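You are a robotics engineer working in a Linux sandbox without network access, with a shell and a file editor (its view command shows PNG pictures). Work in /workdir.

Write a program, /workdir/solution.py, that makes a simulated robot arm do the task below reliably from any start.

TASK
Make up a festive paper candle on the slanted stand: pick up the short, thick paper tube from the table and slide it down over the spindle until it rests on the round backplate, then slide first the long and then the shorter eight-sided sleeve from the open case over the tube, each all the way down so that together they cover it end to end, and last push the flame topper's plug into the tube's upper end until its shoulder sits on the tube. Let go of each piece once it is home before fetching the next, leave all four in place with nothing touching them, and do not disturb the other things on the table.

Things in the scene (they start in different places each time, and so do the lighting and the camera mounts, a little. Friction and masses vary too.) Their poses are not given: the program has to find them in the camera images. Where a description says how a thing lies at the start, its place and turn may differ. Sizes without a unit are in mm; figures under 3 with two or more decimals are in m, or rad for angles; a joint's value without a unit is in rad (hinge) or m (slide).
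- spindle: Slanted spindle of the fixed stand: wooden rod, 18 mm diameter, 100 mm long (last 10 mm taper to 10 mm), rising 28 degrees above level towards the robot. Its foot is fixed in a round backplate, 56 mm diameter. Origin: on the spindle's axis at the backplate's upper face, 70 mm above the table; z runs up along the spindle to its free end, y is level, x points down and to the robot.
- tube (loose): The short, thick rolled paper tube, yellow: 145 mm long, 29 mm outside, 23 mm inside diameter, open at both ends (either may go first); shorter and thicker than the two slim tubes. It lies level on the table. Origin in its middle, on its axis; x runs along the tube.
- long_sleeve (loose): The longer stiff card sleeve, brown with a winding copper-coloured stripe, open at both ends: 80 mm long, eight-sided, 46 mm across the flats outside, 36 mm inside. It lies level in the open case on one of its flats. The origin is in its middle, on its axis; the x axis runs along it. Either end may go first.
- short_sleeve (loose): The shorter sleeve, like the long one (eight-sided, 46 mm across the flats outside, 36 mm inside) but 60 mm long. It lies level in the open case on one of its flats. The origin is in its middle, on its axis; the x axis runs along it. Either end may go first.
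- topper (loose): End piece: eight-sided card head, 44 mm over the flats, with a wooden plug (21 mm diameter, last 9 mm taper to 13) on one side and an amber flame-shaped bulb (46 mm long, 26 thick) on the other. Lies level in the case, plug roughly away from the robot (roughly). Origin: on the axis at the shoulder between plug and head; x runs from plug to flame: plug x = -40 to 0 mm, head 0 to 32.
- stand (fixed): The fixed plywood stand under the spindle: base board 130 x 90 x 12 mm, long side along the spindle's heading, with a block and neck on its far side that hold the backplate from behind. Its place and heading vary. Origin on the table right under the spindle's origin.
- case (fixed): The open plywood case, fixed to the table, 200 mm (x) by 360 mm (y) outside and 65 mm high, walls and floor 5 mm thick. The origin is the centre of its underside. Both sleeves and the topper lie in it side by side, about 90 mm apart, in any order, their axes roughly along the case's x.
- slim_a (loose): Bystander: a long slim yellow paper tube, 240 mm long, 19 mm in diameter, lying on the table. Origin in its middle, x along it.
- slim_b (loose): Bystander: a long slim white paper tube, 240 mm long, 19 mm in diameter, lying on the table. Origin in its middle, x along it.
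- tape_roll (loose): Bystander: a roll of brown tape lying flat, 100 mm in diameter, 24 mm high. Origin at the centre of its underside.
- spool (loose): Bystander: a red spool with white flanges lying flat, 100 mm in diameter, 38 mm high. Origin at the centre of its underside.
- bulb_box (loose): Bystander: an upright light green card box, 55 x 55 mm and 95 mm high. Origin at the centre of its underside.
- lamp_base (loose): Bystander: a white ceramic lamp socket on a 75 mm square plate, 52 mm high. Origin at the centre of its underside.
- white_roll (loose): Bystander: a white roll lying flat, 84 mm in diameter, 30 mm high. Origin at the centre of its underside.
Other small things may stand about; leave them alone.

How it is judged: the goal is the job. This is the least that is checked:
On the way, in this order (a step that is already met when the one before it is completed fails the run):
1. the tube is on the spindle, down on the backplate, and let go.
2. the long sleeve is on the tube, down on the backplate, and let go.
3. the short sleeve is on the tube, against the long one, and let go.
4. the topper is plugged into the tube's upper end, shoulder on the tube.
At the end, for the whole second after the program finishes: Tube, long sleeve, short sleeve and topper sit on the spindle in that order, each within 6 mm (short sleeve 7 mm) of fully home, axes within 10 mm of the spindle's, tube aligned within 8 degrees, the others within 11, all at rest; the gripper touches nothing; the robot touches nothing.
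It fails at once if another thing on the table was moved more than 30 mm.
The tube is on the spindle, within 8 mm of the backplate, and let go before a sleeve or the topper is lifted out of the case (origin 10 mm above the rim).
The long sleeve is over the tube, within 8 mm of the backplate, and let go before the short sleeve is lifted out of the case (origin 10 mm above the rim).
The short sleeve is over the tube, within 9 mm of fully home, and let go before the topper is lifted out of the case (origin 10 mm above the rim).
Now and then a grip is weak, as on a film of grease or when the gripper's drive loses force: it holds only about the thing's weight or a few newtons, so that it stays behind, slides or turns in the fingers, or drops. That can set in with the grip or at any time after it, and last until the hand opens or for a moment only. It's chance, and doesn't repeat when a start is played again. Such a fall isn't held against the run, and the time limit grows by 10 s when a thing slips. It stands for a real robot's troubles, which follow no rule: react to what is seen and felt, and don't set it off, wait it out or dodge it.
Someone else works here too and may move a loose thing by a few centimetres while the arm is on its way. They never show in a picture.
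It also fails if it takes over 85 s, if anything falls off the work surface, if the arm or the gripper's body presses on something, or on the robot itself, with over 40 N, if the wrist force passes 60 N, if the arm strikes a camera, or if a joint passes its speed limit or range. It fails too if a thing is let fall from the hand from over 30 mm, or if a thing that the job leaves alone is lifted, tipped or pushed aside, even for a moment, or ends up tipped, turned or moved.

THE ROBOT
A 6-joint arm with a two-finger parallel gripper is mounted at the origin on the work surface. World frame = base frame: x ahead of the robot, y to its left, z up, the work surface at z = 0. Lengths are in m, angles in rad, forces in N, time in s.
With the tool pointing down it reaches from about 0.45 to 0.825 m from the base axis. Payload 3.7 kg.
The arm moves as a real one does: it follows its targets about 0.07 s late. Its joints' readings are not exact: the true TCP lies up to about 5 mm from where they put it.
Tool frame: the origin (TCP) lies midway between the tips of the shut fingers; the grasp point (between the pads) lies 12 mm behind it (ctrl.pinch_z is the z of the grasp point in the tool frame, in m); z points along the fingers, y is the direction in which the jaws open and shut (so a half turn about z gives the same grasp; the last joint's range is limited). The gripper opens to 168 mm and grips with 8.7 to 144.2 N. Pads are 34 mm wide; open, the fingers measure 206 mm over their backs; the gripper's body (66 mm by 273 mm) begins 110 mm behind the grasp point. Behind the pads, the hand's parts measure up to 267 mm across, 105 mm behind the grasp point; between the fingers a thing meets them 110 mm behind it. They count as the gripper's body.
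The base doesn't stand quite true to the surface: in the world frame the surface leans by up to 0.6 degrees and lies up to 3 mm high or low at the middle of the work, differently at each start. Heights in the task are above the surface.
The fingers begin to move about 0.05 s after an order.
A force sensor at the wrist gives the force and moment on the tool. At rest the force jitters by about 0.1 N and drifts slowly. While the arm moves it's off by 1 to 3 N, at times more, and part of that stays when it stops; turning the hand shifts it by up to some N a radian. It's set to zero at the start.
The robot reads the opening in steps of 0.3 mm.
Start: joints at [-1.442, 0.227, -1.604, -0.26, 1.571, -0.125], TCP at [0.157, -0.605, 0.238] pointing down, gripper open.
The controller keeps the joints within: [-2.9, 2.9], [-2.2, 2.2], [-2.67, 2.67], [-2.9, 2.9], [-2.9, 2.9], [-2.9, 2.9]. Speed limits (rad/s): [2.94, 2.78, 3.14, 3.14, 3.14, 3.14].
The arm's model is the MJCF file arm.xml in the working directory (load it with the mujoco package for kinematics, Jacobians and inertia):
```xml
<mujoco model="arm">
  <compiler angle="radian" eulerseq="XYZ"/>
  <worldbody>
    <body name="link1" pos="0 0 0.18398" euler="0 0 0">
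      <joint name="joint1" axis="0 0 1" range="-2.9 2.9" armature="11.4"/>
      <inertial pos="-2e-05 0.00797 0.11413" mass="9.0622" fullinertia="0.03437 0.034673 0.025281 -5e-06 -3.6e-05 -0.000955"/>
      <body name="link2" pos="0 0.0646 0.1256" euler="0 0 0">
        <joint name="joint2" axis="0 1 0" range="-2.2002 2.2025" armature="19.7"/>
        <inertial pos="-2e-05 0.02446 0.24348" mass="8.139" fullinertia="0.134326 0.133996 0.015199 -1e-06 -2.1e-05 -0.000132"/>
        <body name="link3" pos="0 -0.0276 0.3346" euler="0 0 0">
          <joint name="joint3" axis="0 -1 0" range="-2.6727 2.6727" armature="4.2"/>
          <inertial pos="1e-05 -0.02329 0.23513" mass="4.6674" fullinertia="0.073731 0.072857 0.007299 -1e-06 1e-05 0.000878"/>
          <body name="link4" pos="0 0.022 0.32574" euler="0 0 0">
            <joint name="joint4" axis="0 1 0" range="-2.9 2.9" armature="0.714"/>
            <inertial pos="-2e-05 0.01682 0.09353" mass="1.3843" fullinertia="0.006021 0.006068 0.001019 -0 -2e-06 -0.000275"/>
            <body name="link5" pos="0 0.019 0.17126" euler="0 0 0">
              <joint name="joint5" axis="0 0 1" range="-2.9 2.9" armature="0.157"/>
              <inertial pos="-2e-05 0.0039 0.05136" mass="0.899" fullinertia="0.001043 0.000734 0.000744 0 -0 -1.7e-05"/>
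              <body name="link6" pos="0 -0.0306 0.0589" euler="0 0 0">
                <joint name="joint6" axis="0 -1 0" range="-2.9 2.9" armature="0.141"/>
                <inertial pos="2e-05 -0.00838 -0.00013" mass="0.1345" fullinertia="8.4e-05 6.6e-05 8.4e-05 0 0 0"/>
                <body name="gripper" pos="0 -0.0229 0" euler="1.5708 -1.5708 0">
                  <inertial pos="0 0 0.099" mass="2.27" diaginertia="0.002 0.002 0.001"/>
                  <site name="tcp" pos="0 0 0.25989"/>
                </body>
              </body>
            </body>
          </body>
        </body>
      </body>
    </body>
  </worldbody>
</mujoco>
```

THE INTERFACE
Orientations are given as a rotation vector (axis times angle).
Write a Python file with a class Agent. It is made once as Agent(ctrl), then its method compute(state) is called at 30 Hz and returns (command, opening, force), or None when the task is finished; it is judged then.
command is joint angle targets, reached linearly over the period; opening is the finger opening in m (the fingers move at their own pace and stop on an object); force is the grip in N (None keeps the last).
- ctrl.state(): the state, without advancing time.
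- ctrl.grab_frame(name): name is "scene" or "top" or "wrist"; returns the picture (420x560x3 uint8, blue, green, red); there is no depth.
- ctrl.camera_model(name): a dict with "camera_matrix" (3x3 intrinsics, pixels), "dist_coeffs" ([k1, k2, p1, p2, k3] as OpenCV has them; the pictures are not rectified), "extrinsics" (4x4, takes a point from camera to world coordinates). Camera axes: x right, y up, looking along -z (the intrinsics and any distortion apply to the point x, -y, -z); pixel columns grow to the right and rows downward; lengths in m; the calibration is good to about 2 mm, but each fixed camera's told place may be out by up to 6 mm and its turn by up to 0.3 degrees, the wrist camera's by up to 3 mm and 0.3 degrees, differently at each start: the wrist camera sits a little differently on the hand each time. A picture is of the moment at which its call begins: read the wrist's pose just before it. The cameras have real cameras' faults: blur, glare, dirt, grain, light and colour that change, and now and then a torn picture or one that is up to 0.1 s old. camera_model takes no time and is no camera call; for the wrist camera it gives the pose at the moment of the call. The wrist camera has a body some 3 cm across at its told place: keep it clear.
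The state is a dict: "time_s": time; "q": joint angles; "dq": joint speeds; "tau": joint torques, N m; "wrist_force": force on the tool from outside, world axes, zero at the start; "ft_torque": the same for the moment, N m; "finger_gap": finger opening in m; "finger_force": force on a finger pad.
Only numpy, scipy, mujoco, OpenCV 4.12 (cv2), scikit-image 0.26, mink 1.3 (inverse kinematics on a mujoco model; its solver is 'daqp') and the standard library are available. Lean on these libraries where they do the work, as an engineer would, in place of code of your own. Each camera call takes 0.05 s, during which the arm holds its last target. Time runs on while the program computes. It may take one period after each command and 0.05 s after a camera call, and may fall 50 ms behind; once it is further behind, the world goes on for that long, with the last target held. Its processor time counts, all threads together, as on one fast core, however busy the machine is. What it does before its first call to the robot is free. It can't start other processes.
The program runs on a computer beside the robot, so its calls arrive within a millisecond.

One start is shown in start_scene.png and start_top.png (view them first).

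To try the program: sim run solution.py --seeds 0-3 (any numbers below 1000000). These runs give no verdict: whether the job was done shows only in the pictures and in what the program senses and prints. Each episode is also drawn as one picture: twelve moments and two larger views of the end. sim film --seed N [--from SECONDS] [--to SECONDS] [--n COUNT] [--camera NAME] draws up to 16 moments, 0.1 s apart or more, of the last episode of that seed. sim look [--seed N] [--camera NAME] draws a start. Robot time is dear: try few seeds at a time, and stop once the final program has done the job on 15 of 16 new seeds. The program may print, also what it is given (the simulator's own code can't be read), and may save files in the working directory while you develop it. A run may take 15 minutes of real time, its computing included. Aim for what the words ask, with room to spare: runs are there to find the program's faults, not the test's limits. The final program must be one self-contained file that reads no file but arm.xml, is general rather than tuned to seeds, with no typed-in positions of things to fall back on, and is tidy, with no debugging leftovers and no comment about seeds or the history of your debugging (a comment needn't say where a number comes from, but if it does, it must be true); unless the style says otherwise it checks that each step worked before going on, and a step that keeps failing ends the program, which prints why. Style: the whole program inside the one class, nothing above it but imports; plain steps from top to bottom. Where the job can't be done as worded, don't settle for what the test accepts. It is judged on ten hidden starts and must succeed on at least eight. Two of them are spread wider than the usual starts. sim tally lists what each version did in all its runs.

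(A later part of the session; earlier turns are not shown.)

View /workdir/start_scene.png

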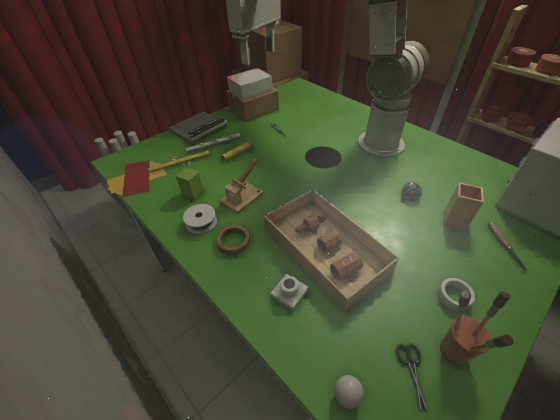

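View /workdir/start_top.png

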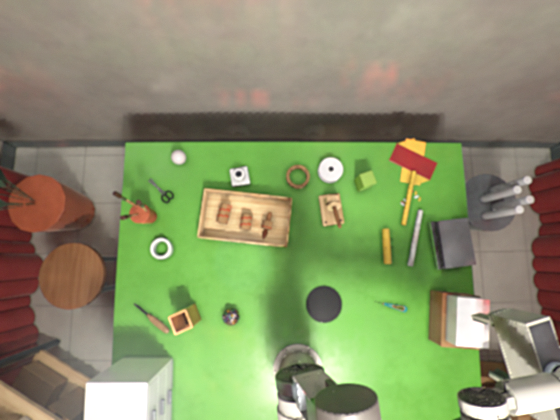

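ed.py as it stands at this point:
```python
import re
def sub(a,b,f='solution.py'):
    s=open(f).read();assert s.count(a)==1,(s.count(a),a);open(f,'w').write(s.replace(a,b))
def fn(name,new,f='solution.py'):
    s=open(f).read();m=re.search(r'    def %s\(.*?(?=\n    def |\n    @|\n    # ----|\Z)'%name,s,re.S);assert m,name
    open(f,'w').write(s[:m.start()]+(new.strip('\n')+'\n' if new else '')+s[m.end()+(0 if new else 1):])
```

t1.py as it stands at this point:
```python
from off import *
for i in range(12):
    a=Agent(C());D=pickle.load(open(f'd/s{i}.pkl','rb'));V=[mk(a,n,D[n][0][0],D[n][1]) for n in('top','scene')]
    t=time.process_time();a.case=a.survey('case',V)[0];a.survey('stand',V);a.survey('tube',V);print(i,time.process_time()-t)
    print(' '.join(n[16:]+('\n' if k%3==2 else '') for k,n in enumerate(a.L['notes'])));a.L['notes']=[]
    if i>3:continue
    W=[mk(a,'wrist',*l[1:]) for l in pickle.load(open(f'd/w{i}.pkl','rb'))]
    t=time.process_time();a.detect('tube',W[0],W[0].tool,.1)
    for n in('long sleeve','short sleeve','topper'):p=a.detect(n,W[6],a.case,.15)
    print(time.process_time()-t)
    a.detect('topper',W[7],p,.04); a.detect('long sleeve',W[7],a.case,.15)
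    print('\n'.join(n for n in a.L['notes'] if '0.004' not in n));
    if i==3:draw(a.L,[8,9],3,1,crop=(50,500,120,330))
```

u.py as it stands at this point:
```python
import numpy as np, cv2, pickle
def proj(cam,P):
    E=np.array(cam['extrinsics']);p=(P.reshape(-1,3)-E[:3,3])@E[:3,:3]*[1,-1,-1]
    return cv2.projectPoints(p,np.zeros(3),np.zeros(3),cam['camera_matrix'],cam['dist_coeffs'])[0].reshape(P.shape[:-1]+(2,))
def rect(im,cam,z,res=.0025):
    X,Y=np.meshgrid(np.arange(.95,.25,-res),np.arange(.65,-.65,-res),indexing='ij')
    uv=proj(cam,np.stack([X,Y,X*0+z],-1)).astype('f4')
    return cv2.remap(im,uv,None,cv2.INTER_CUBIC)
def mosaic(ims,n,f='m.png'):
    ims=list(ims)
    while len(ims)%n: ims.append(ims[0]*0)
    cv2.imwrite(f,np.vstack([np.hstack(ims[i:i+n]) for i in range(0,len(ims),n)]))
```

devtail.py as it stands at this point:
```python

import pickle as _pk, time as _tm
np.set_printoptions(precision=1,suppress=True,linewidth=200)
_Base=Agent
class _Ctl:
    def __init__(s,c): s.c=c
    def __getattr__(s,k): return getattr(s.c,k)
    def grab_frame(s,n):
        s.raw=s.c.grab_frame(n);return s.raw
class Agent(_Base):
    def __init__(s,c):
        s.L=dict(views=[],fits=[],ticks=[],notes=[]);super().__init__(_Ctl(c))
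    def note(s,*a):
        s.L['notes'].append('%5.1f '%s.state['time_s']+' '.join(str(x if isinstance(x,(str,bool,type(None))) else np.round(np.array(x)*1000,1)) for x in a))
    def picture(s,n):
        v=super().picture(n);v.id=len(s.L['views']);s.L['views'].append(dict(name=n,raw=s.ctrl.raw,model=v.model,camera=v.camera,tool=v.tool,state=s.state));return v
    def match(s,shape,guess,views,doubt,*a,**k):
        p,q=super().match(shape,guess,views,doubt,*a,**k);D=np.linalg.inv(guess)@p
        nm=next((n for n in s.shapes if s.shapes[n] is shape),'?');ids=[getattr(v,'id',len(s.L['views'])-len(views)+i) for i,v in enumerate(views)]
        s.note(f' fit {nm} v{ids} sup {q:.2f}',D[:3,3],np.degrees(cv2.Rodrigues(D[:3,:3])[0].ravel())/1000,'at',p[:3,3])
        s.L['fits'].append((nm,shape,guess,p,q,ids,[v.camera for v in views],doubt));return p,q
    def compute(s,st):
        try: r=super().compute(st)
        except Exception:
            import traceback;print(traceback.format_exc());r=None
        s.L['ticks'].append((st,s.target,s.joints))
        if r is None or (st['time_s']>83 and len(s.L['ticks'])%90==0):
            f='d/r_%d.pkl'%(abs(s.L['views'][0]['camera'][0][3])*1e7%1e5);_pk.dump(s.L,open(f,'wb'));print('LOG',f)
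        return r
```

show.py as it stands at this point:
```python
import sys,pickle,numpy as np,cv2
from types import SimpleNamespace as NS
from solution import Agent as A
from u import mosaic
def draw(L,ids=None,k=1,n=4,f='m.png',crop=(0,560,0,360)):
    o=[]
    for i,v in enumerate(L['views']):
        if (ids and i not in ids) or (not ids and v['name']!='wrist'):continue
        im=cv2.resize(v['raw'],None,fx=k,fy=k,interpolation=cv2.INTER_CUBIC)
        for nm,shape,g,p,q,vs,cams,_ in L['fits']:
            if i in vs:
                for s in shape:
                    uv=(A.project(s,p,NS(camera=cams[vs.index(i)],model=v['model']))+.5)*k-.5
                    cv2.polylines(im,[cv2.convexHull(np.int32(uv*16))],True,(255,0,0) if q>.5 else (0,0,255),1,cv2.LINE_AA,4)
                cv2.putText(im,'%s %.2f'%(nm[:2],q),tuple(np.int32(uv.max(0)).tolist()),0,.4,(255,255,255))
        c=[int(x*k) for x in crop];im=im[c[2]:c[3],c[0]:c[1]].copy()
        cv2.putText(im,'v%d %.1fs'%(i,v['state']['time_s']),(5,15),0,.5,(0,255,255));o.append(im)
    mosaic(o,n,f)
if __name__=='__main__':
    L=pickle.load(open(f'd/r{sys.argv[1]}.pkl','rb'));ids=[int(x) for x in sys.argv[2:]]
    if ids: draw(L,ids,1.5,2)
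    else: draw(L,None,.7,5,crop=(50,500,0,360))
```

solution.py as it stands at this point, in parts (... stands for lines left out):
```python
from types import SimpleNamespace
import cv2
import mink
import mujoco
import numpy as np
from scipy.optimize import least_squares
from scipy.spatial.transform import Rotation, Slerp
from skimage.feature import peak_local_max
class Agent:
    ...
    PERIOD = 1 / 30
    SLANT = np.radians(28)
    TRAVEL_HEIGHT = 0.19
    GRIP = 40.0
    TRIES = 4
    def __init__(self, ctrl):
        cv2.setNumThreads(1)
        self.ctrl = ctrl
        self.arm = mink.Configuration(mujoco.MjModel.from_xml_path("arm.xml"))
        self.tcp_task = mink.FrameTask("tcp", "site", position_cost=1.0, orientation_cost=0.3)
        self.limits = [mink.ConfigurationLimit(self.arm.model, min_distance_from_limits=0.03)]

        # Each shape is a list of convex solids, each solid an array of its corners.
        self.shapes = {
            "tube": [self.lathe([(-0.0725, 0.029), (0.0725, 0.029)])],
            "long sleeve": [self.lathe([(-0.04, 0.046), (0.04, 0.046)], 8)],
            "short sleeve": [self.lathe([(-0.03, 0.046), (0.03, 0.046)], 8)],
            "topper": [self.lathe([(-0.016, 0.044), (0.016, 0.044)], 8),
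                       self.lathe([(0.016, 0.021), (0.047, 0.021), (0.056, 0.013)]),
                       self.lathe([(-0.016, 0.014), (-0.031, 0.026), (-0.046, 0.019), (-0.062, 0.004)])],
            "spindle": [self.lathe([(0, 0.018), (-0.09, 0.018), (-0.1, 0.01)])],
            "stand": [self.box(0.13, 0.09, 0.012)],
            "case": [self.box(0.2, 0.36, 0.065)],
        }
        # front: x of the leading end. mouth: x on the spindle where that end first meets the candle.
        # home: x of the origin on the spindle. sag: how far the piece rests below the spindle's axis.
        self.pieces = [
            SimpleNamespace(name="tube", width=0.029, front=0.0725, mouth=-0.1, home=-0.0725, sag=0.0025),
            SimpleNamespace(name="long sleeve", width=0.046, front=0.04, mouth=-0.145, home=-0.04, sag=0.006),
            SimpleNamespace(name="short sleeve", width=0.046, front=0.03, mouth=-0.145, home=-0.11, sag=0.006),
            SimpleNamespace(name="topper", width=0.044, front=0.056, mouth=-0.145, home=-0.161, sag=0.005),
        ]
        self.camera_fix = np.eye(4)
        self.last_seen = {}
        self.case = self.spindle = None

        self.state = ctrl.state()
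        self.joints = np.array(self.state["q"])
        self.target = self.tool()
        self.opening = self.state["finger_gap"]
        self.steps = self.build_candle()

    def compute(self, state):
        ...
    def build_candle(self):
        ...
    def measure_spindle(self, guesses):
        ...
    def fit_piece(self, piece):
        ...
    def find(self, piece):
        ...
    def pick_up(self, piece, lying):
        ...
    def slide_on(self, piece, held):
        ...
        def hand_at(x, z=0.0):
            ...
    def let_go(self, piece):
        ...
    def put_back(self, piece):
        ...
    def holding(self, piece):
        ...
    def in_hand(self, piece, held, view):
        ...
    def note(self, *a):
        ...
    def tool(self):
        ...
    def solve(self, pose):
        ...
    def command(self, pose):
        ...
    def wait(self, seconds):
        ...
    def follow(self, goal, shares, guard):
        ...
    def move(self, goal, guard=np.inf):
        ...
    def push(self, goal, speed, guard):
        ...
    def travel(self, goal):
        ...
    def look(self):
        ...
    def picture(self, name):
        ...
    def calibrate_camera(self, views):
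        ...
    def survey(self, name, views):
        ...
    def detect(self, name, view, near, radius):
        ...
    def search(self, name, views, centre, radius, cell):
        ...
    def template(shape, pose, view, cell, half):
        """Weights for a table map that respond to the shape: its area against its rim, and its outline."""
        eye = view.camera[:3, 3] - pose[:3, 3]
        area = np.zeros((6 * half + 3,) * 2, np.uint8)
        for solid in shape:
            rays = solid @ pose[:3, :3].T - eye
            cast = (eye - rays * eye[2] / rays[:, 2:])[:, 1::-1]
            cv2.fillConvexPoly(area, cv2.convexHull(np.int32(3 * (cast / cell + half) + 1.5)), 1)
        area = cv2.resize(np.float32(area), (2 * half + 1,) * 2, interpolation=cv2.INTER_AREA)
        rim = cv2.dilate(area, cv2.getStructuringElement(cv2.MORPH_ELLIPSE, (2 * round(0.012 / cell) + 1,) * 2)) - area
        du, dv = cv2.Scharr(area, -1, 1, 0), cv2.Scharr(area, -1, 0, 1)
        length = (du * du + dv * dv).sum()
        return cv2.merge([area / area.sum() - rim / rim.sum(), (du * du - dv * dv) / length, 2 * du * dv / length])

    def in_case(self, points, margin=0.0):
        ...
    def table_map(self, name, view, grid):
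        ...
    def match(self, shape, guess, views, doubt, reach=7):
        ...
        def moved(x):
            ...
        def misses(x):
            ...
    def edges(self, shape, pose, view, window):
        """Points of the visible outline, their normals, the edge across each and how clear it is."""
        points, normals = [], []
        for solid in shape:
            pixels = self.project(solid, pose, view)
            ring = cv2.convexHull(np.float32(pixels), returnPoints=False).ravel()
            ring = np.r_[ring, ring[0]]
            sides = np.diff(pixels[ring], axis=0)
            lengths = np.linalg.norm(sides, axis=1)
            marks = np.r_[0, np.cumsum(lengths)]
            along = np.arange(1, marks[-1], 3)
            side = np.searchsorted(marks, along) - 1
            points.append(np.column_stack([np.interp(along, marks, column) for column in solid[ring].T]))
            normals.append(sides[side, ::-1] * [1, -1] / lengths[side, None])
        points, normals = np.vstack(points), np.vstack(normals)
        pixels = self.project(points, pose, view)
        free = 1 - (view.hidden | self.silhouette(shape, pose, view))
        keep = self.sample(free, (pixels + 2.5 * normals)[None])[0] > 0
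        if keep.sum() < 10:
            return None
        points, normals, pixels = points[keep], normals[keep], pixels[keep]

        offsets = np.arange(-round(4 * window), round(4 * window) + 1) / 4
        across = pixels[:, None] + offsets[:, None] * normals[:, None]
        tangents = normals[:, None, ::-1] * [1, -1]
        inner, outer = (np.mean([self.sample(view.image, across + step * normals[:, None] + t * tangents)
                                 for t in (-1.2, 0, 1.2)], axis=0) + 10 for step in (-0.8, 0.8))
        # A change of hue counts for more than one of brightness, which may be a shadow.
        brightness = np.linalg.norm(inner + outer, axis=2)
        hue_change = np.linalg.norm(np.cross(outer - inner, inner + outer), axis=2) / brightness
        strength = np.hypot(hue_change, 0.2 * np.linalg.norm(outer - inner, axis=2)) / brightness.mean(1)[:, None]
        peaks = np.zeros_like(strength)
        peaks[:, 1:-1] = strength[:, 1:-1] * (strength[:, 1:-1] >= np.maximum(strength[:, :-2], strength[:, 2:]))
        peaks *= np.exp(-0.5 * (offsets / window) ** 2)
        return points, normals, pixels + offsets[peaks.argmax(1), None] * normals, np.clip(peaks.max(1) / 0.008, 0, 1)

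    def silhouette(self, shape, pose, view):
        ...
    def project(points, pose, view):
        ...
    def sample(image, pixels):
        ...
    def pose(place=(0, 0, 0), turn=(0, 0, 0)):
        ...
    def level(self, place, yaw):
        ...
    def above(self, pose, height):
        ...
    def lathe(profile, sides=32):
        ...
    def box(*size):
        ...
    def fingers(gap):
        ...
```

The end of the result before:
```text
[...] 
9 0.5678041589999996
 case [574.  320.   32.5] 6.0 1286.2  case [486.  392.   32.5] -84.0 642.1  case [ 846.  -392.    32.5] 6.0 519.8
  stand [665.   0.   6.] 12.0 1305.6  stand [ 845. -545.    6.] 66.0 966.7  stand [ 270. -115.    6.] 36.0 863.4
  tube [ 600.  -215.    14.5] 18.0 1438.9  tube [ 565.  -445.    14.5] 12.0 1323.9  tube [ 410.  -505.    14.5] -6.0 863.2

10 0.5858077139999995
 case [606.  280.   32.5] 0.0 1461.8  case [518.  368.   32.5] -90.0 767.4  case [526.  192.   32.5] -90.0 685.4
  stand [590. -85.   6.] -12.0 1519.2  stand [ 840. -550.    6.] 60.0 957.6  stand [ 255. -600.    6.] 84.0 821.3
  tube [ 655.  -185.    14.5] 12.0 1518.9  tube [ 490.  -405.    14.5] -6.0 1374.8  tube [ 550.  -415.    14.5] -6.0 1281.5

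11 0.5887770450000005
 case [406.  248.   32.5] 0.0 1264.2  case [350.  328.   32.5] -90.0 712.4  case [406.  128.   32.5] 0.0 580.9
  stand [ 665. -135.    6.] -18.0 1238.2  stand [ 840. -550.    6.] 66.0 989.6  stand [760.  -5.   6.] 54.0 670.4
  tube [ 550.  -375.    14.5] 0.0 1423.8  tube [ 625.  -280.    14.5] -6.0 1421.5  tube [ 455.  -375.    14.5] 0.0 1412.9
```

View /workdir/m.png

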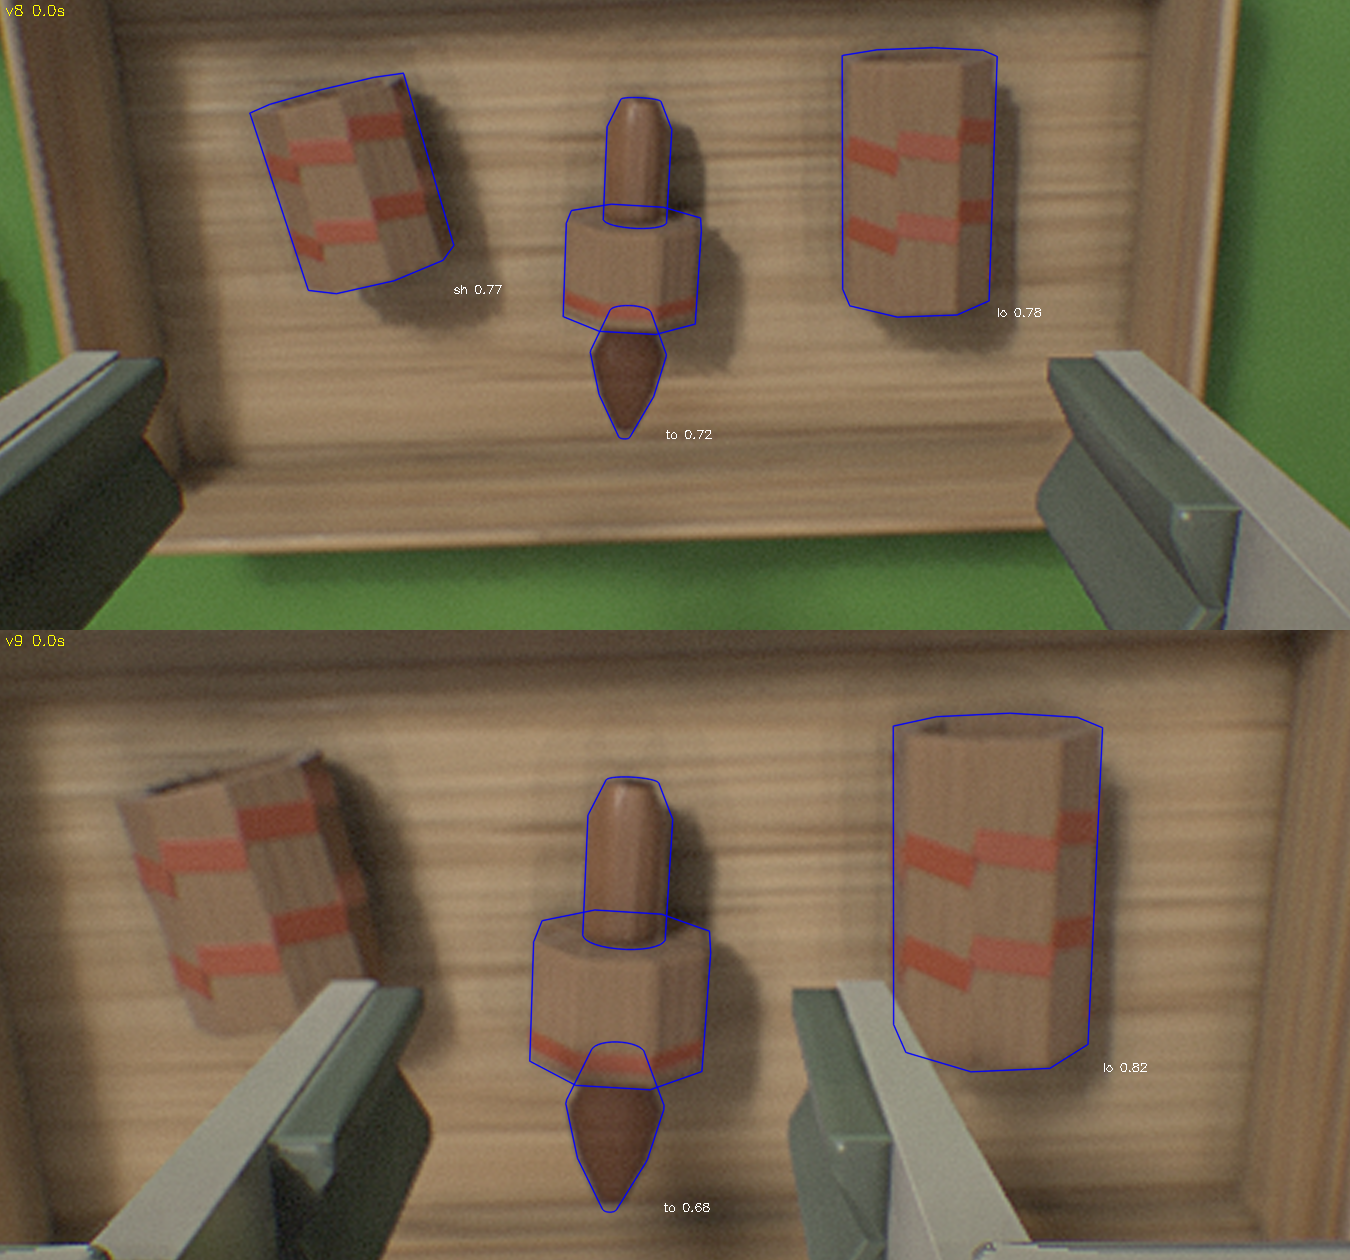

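```bash
cd /workdir; python - <<'E'
from ed import *
sub('''        length = (du * du + dv * dv).sum()
        return cv2.merge([area / area.sum() - rim / rim.sum(), (du * du - dv * dv) / length, 2 * du * dv / length])
''','''        outline = (du + 1j * dv) ** 2
        # The ends tell things of different lengths apart, so they get a share of their own.
        along = np.tensordot(pose[:2, 0], np.mgrid[-half:half + 1, -half:half + 1] * cell, 1)
        ends = abs(along) > np.vstack(shape)[:, 0].max() - cell
        rim, outline = (0.7 * part / abs(part).sum() + 0.3 * ends * part / abs(part[ends]).sum() for part in (rim, outline))
        return np.float32(np.dstack([area / area.sum() - rim, outline.real, outline.imag]))
''')
sub('(-0.031, 0.026), (-0.046, 0.019), (-0.062, 0.004)','(-0.03, 0.025), (-0.043, 0.02), (-0.0605, 0.004)')
sub('/ 0.008, 0, 1)','/ 0.006, 0, 1)')
E
python t1.py | grep -E "^  tube|0.002 (long|short)" | cut -c1-130
cat > go.sh <<'E'
#!/bin/bash
cat solution.py devtail.py > dev.py
sim run dev.py --seeds $1 > out.txt 2>&1
awk '/^seed [0-9]+:/{s=$2;sub(":","",s)} /LOG/{system("mv -f " $2 " d/r" s ".pkl 2>/dev/null")}' out.txt
grep -v -E "LOG|printed:" out.txt | sed 's/(forces smoothed.*limit)//'
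E
cat > nt.py <<'E'
import sys,pickle,re
for s in sys.argv[1].split(','):
    print('==',s)
    for n in pickle.load(open(f'd/r{s}.pkl','rb'))['notes']:
        if (re.search(sys.argv[2],n) if len(sys.argv)>2 else 'guess' not in n):print(re.sub(' +',' ',n))
E
chmod +x go.sh; time ./go.sh 0-1; python nt.py 0,1
```

```text
  tube [ 470.  -335.    14.5] -12.0 1345.1  tube [ 525.  -420.    14.5] 12.0 1242.5  tube [ 590.  -405.    14.5] 12.0 1053.5
  0.0 guess0.002 long sleeve [494. 496.  28.] 0.0 1336.6
  0.0 guess0.002 long sleeve [510. 402.  28.] 6.0 993.9
  0.0 guess0.002 long sleeve [518. 318.  28.] 12.0 862.7
  0.0 guess0.002 short sleeve [500. 400.  28.] 6.0 1308.6
  0.0 guess0.002 short sleeve [482. 496.  28.] 0.0 977.8
  0.0 guess0.002 short sleeve [506. 496.  28.] 0.0 978.5
  0.0 guess0.002 long sleeve [510. 402.  28.] 6.0 993.0
  0.0 guess0.002 long sleeve [496. 496.  28.] 0.0 783.2
  0.0 guess0.002 long sleeve [520. 314.  28.] 6.0 550.3
  tube [ 415.  -210.    14.5] 18.0 1464.8  tube [ 480.  -365.    14.5] -6.0 1194.9  tube [ 575.  -375.    14.5] -6.0 1144.3
  0.0 guess0.002 long sleeve [474. 186.  28.] 12.0 1552.8
  0.0 guess0.002 long sleeve [460. 370.  28.] 6.0 1224.3
  0.0 guess0.002 long sleeve [460. 280.  28.] 6.0 985.5
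  0.0 guess0.002 short sleeve [452. 370.  28.] 12.0 1457.0
  0.0 guess0.002 short sleeve [484. 188.  28.] 12.0 1190.4
  0.0 guess0.002 short sleeve [454. 274.  28.] -12.0 984.8
  0.0 guess0.002 long sleeve [476. 186.  28.] 12.0 1358.5
  0.0 guess0.002 long sleeve [462. 282.  28.] 6.0 899.8
  0.0 guess0.002 long sleeve [444. 368.  28.] 12.0 825.0
  tube [ 465.  -325.    14.5] -18.0 1109.9  tube [ 470.  -595.    14.5] 0.0 866.6  tube [ 550.  -395.    14.5] -6.0 815.2
  0.0 guess0.002 long sleeve [456. 174.  28.] -12.0 1326.7
  0.0 guess0.002 long sleeve [504. 262.  28.] -6.0 1024.2
  0.0 guess0.002 long sleeve [454.  84.  28.] -12.0 844.3
  0.0 guess0.002 short sleeve [494. 262.  28.] 0.0 1270.4
  0.0 guess0.002 short sleeve [466. 172.  28.] -12.0 1040.0
  0.0 guess0.002 short sleeve [446.  86.  28.] -12.0 856.0
  0.0 guess0.002 long sleeve [458. 176.  28.] -12.0 1383.8
  0.0 guess0.002 long sleeve [484. 266.  28.] -6.0 819.1
  0.0 guess0.002 long sleeve [442.  88.  28.] -12.0 556.9
  tube [ 655.  -265.    14.5] 36.0 1513.2  tube [ 495.  -400.    14.5] 0.0 1053.5  tube [ 595.  -400.    14.5] 0.0 974.7
  0.0 guess0.002 long sleeve [474. 272.  28.] 0.0 1095.9
  0.0 guess0.002 long sleeve [462. 454.  28.] 12.0 900.6
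  0.0 guess0.002 long sleeve [470. 366.  28.] 0.0 709.9
  0.0 guess0.002 short sleeve [474. 456.  28.] 12.0 1208.0
  0.0 guess0.002 short sleeve [484. 272.  28.] 0.0 915.7
  0.0 guess0.002 short sleeve [462. 364.  28.] -6.0 722.4
  0.0 guess0.002 long sleeve [464. 454.  28.] 12.0 817.1
  0.0 guess0.002 long sleeve [476. 272.  28.] 0.0 924.0
  0.0 guess0.002 long sleeve [472. 366.  28.] 0.0 759.2
  tube [ 665.  -190.    14.5] 6.0 1538.7  tube [ 570.  -395.    14.5] -6.0 1206.1  tube [ 470.  -390.    14.5] -6.0 1141.5
  tube [ 445.  -220.    14.5] -6.0 1502.3  tube [ 575.  -435.    14.5] 18.0 1216.6  tube [ 660.  -405.    14.5] 18.0 993.4
  tube [ 580.  -255.    14.5] 24.0 1458.2  tube [ 540.  -445.    14.5] 12.0 1260.9  tube [ 635.  -425.    14.5] 12.0 1165.4
  tube [ 540.  -350.    14.5] -30.0 1462.1  tube [ 540.  -455.    14.5] -6.0 1177.7  tube [570.  -25.   14.5] -6.0 961.8
  tube [ 395.  -310.    14.5] -36.0 1543.4  tube [ 470.  -400.    14.5] 18.0 1280.9  tube [ 570.  -370.    14.5] 18.0 1154.0
  tube [ 600.  -215.    14.5] 18.0 1390.2  tube [ 560.  -445.    14.5] 12.0 1116.8  tube [660.   35.   14.5] 12.0 914.2
  tube [ 655.  -185.    14.5] 6.0 1511.0  tube [ 490.  -405.    14.5] -6.0 1180.3  tube [595.  -50.   14.5] -6.0 970.9
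  tube [ 625.  -280.    14.5] -6.0 1451.7  tube [ 550.  -375.    14.5] 0.0 1202.5  tube [ 450.  -375.    14.5] 0.0 1195.1
seed 0: stopped at 9.85 s: the force at the wrist passed 60 N (9.85 s, 1.43 s of it while the program computed)
  peaks : {'wrist_N': 66.97, 'joint_speed': 0.58}
seed 1: stopped at 10.20 s: the force at the wrist passed 60 N (10.2 s, 1.45 s of it while the program computed)
  peaks : {'wrist_N': 81.53, 'joint_speed': 0.63}
seed 0 drawn, picture: /workdir/pics/film_20_0.png
seed 1 drawn, picture: /workdir/pics/film_20_1.png
2 run
== 0

real	0m17.921s
user	0m0.033s
sys	0m0.018s
Traceback (most recent call last):
  File "/workdir/nt.py", line 4, in <module>
    for n in pickle.load(open(f'd/r{s}.pkl','rb'))['notes']:
                         ~~~~^^^^^^^^^^^^^^^^^^^^
FileNotFoundError: [Errno 2] No such file or directory: 'd/r0.pkl'
```

```bash
cd /workdir; python - <<'E'
from ed import *
s=open('devtail.py').read()
i=s.index("        if r is None or (st");
s=s[:i]+'''        if not hasattr(s,'f'):
            f='d/r_%d.pkl'%(abs(s.L['views'][0]['camera'][0][3])*1e7%1e5);s.f=open(f,'wb');print('LOG',f);s.n={k:0 for k in s.L}
        _pk.dump({k:s.L[k][s.n[k]:] for k in s.L},s.f);s.f.flush();s.n={k:len(s.L[k]) for k in s.L}
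        return r
'''
open('devtail.py','w').write(s)
open('u.py','a').write('''
def load(s):
    f=open(f'd/r{s}.pkl','rb');L={}
    try:
        while 1:
            for k,v in pickle.load(f).items():L.setdefault(k,[]).extend(v)
    except Exception: return L
''')
sub("pickle.load(open(f'd/r{s}.pkl','rb'))","__import__('u').load(s)",'nt.py')
sub("pickle.load(open(f'd/r{sys.argv[1]}.pkl','rb'))","__import__('u').load(sys.argv[1])",'show.py')
E
cat > tk.py <<'E'
import sys,mujoco
from u import *
np.set_printoptions(precision=1,suppress=True,linewidth=200,floatmode='fixed')
m=mujoco.MjModel.from_xml_path('arm.xml');d=mujoco.MjData(m)
for st,T,q in load(sys.argv[1])['ticks'][::int(sys.argv[4]) if len(sys.argv)>4 else 1]:
    if float(sys.argv[2])<=st['time_s']<=float(sys.argv[3]):
        d.qpos[:]=st['q'];mujoco.mj_kinematics(m,d);R=T[:3,:3]
        print('%.2f'%st['time_s'],T[:3,3]*1e3,'err',(d.site_xpos[0]-T[:3,3])@R*1e3,'F',st['wrist_force']@R,'gap %.1f %.1f'%(st['finger_gap']*1e3,st['finger_force']))
E
./go.sh 1; python nt.py 1; python tk.py 1 7.3 11; python show.py 1
```

View /workdir/m.png

```text
seed 1: stopped at 10.31 s: the force at the wrist passed 60 N (10.31 s, 1.58 s of it while the program computed)
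  peaks : {'wrist_N': 80.16, 'joint_speed': 0.63}
seed 1 drawn, picture: /workdir/pics/film_21_1.png
1 run
== 1
 2.5 fit stand v[2] sup 0.96 [ 0.7 -0.1 0.2] [0. 0. 2.5] at [601.6 -8.7 5.8]
 2.5 fit spindle v[2] sup 0.90 [1.4 0.9 0.7] [ 0. -0. 0.2] at [602.7 -9.3 68.5]
 5.0 fit ? v[2, 3, 4] sup 0.81 [-0.5 -2.2 -1.3] [ 0. 0. -0.2] at [-0.5 -2.2 -1.3]
 5.0 fit spindle v[3, 4] sup 0.75 [ 0.9 2.3 -2.3] [ 0. -0.1 -0.1] at [605.1 -11.1 70.1]
 7.2 fit tube v[5] sup 1.00 [-0.4 0.7 -0.1] [0. 0. 1.2] at [ 416.9 -212.8 14.6]
 8.3 fit tube v[6] sup 1.00 [-0.7 0.5 0.3] [0. 0. 1.2] at [ 416.4 -213.5 14.2]
 10.3 floor -0.3 -0.6
== 1
7.57 [ 377.6 -222.2  169.0] err [-0.4 -0.4 -0.6] F [ 1.3 -3.5  0.0] gap 59.1 0.0
7.60 [ 378.9 -221.9  167.1] err [-1.7 -0.5 -2.7] F [ 1.4 -3.7  0.3] gap 58.5 0.0
7.63 [ 381.1 -221.4  163.8] err [-3.7 -0.3 -6.2] F [ 0.6 -4.2  0.3] gap 55.7 0.0
7.67 [ 384.1 -220.6  159.2] err [ -6.0   0.5 -11.2] F [-0.4 -3.1 -1.0] gap 51.5 0.0
7.70 [ 387.9 -219.7  153.5] err [ -8.3   1.5 -16.7] F [-0.7 -3.2 -2.9] gap 47.1 0.0
7.73 [ 392.3 -218.7  147.0] err [-10.3   2.6 -21.8] F [-1.0 -3.0 -4.4] gap 44.0 0.0
7.77 [ 396.9 -217.6  140.0] err [-11.7   3.3 -25.7] F [-0.6 -2.5 -4.6] gap 42.5 0.0
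7.80 [ 401.6 -216.5  133.0] err [-12.5   3.7 -27.8] F [-0.8 -3.1 -4.7] gap 41.7 0.0
7.83 [ 405.9 -215.4  126.5] err [-12.6   3.8 -28.0] F [-0.1 -4.2 -3.9] gap 41.4 0.0
7.87 [ 409.7 -214.5  120.8] err [-11.9   3.4 -26.1] F [ 0.6 -3.6 -1.4] gap 41.2 0.0
7.90 [ 412.8 -213.8  116.2] err [-10.5   2.7 -22.4] F [ 1.7 -3.2 -0.9] gap 41.2 0.0
7.93 [ 414.9 -213.3  112.9] err [ -8.7   1.7 -17.3] F [ 2.3 -2.5  0.1] gap 40.9 0.0
7.97 [ 416.2 -213.0  111.0] err [ -6.5   0.5 -11.3] F [ 3.9 -3.7  1.8] gap 40.9 0.0
8.00 [ 416.8 -212.8  110.1] err [-4.4 -0.7 -5.2] F [ 3.0 -4.0  2.6] gap 40.9 0.0
8.03 [ 416.9 -212.8  110.0] err [-2.6 -1.7  0.1] F [ 3.1 -4.5  4.0] gap 40.9 0.0
8.07 [ 416.9 -212.8  110.0] err [-1.6 -2.5  3.8] F [ 2.9 -4.9  4.4] gap 40.9 0.0
8.10 [ 416.9 -212.8  110.0] err [-1.1 -2.8  5.4] F [ 2.4 -4.1  4.0] gap 40.9 0.0
8.13 [ 416.9 -212.8  110.0] err [-0.8 -2.5  5.2] F [ 1.5 -3.5  2.8] gap 40.9 0.0
8.17 [ 416.9 -212.8  110.0] err [-0.4 -1.8  3.7] F [ 1.7 -3.2  1.6] gap 40.9 0.0
8.20 [ 416.9 -212.8  110.0] err [ 0.1 -0.8  1.5] F [ 1.8 -4.1  0.5] gap 40.9 0.0
8.23 [ 416.9 -212.8  110.0] err [ 0.6  0.2 -0.6] F [ 1.4 -3.7 -0.5] gap 40.9 0.0
8.27 [ 416.9 -212.8  110.0] err [ 0.9  0.9 -2.2] F [ 1.2 -3.3 -1.2] gap 40.9 0.0
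8.30 [ 416.9 -212.8  110.0] err [ 1.1  1.4 -3.3] F [ 1.3 -3.6 -1.6] gap 40.9 0.0
8.33 [ 416.9 -212.8  109.9] err [ 1.2  1.6 -3.9] F [ 1.4 -3.2 -1.0] gap 40.9 0.0
8.73 [ 416.9 -212.8  108.9] err [ 0.1  0.4 -1.6] F [ 1.6 -3.3  0.1] gap 40.9 0.0
8.77 [ 416.9 -212.8  106.8] err [ 0.1  0.3 -3.6] F [ 1.7 -3.2 -0.4] gap 40.9 0.0
8.80 [ 416.8 -212.9  103.1] err [ 0.1  0.3 -7.0] F [ 1.2 -3.7 -0.1] gap 40.9 0.0
8.83 [ 416.8 -212.9   98.1] err [  0.4   0.6 -11.7] F [ 1.3 -3.6 -1.3] gap 40.9 0.0
8.87 [ 416.8 -213.0   91.8] err [  1.0   1.2 -17.0] F [ 1.0 -3.3 -2.6] gap 40.9 0.0
8.90 [ 416.7 -213.1   84.6] err [  1.6   2.0 -22.0] F [ 1.0 -3.2 -2.8] gap 40.9 0.0
8.93 [ 416.7 -213.2   76.9] err [  2.2   2.5 -25.9] F [ 1.0 -3.7 -3.0] gap 40.9 0.0
8.97 [ 416.6 -213.3   69.2] err [  2.5   2.8 -28.1] F [ 1.3 -2.7 -3.3] gap 40.9 0.0
9.00 [ 416.5 -213.3   62.0] err [  2.6   2.8 -28.3] F [ 1.4 -2.8 -2.2] gap 40.9 0.0
9.03 [ 416.5 -213.4   55.7] err [  2.4   2.4 -26.4] F [ 1.6 -2.7 -1.1] gap 40.9 0.0
9.07 [ 416.5 -213.5   50.6] err [  1.8   1.6 -22.6] F [ 1.9 -3.1 -0.1] gap 40.9 0.0
9.10 [ 416.4 -213.5   47.0] err [  1.0   0.6 -17.3] F [ 1.5 -2.6  1.2] gap 40.9 0.0
9.13 [ 416.4 -213.5   44.8] err [  0.1  -0.6 -11.1] F [ 1.3 -3.6  1.7] gap 40.9 0.0
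9.17 [ 416.4 -213.5   43.9] err [-1.0 -1.8 -4.7] F [ 1.4 -3.5  3.4] gap 40.9 0.0
9.20 [ 416.4 -213.5   43.7] err [-1.9 -3.0  0.9] F [ 1.9 -3.6  3.4] gap 40.9 0.0
9.23 [ 416.4 -213.5   41.4] err [-2.7 -3.9  2.5] F [ 1.5 -3.8  4.1] gap 40.9 0.0
9.27 [ 416.4 -213.5   39.2] err [-2.9 -4.2  2.0] F [ 0.6 -4.7  4.9] gap 40.9 0.0
9.30 [ 416.4 -213.5   36.9] err [-2.3 -3.4 -0.6] F [ 1.1 -4.8  2.6] gap 40.9 0.0
9.33 [ 416.4 -213.5   34.6] err [-0.9 -1.5 -4.2] F [ 1.2 -3.4 -0.7] gap 40.9 0.0
9.37 [ 416.4 -213.5   32.3] err [ 0.5  0.5 -7.6] F [ 1.7 -2.4 -2.5] gap 40.9 0.0
9.40 [ 416.4 -213.5   30.0] err [ 1.5  1.9 -9.9] F [ 1.9 -2.9 -2.4] gap 40.9 0.0
9.43 [ 416.4 -213.5   27.7] err [  2.0   2.5 -11.0] F [ 1.9 -3.0 -2.2] gap 40.9 0.0
9.47 [ 416.4 -213.5   25.4] err [  2.0   2.5 -11.1] F [ 1.6 -3.5 -1.0] gap 40.9 0.0
9.50 [ 416.4 -213.5   23.2] err [  1.9   2.3 -10.8] F [ 1.5 -3.4  0.0] gap 40.9 0.0
9.53 [ 416.4 -213.5   20.9] err [  1.6   2.0 -10.3] F [ 1.1 -3.8  0.2] gap 40.9 0.0
9.57 [ 416.4 -213.5   18.6] err [ 1.4  1.7 -9.9] F [ 1.6 -3.8 -0.2] gap 40.9 0.0
9.60 [ 416.4 -213.5   16.3] err [ 1.3  1.5 -9.6] F [ 1.4 -4.0 -0.1] gap 40.9 0.0
9.63 [ 416.4 -213.5   14.0] err [ 1.2  1.4 -9.4] F [ 1.1 -3.5  0.1] gap 40.9 0.0
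9.67 [ 416.4 -213.5   11.7] err [ 1.2  1.4 -9.3] F [ 1.7 -3.2  0.1] gap 40.9 0.0
9.70 [ 416.4 -213.5   10.9] err [ 1.2  1.4 -7.8] F [ 1.7 -3.3 -0.3] gap 40.9 0.0
9.73 [ 416.4 -213.5   10.1] err [ 1.2  1.4 -6.3] F [ 2.0 -3.0 -0.5] gap 40.9 0.0
9.77 [ 416.4 -213.5    9.3] err [ 1.0  1.2 -4.8] F [ 1.9 -3.0 -0.3] gap 40.9 0.0
9.80 [ 416.4 -213.5    8.5] err [ 0.6  0.6 -3.5] F [ 1.4 -3.1  0.3] gap 40.9 0.0
9.83 [ 416.4 -213.5    7.6] err [ 0.2  0.1 -2.7] F [ 1.5 -3.6  1.2] gap 40.9 0.0
9.87 [ 416.4 -213.5    6.8] err [ 0.1 -0.0 -2.5] F [ 1.4 -3.6  0.9] gap 40.9 0.0
9.90 [ 416.4 -213.5    6.0] err [ 0.2  0.2 -2.8] F [ 1.3 -3.5  0.4] gap 40.9 0.0
9.93 [ 416.4 -213.5    5.2] err [ 0.4  0.5 -3.3] F [ 1.7 -3.5  0.0] gap 40.9 0.0
9.97 [ 416.4 -213.5    4.4] err [ 0.6  0.7 -3.7] F [ 1.4 -3.3 -0.1] gap 40.9 0.0
10.00 [ 416.4 -213.5    3.6] err [ 0.8  0.9 -4.0] F [ 1.8 -3.4 -0.3] gap 40.9 0.0
10.03 [ 416.4 -213.5    2.7] err [ 0.8  1.0 -4.1] F [ 1.7 -3.2 -0.4] gap 40.9 0.0
10.07 [ 416.4 -213.5    1.9] err [ 0.8  0.9 -4.0] F [ 1.9 -3.3 -0.3] gap 40.9 0.0
10.10 [ 416.4 -213.5    1.1] err [ 0.7  0.8 -3.8] F [ 2.0 -3.3 -0.1] gap 40.9 0.0
10.13 [ 416.4 -213.5    0.3] err [ 0.6  0.7 -3.6] F [ 1.7 -3.3 -0.3] gap 40.9 0.0
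10.17 [ 416.4 -213.5   -0.5] err [ 0.4  0.5 -3.3] F [ 1.5 -3.6 -0.5] gap 40.9 0.0
10.20 [ 416.4 -213.5   -1.4] err [ 0.3  0.4 -3.0] F [ 1.7 -3.5 -0.5] gap 40.9 0.0
10.23 [ 416.4 -213.5   -2.2] err [ 0.2  0.3 -2.9] F [ 1.5 -3.3 -0.4] gap 40.9 0.0
10.27 [ 416.4 -213.5   -3.0] err [ 0.2  0.2 -2.7] F [ 0.9 -3.7 -4.8] gap 40.9 4.0
10.30 [ 416.4 -213.5   -2.5] err [ 0.4  0.5 -1.9] F [ -44.3  -55.4 -122.3] gap 41.2 61.0
== 1
 2.5 fit stand v[2] sup 0.96 [ 0.7 -0.1 0.2] [0. 0. 2.5] at [601.6 -8.7 5.8]
 2.5 fit spindle v[2] sup 0.90 [1.4 0.9 0.7] [ 0. -0. 0.2] at [602.7 -9.3 68.5]
 5.0 fit ? v[2, 3, 4] sup 0.81 [-0.5 -2.2 -1.3] [ 0. 0. -0.2] at [-0.5 -2.2 -1.3]
 5.0 fit spindle v[3, 4] sup 0.75 [ 0.9 2.3 -2.3] [ 0. -0.1 -0.1] at [605.1 -11.1 70.1]
 7.2 fit tube v[5] sup 1.00 [-0.4 0.7 -0.1] [0. 0. 1.2] at [ 416.9 -212.8 14.6]
 8.3 fit tube v[6] sup 1.00 [-0.7 0.5 0.3] [0. 0. 1.2] at [ 416.4 -213.5 14.2]
 10.3 floor -0.3 -0.6
```

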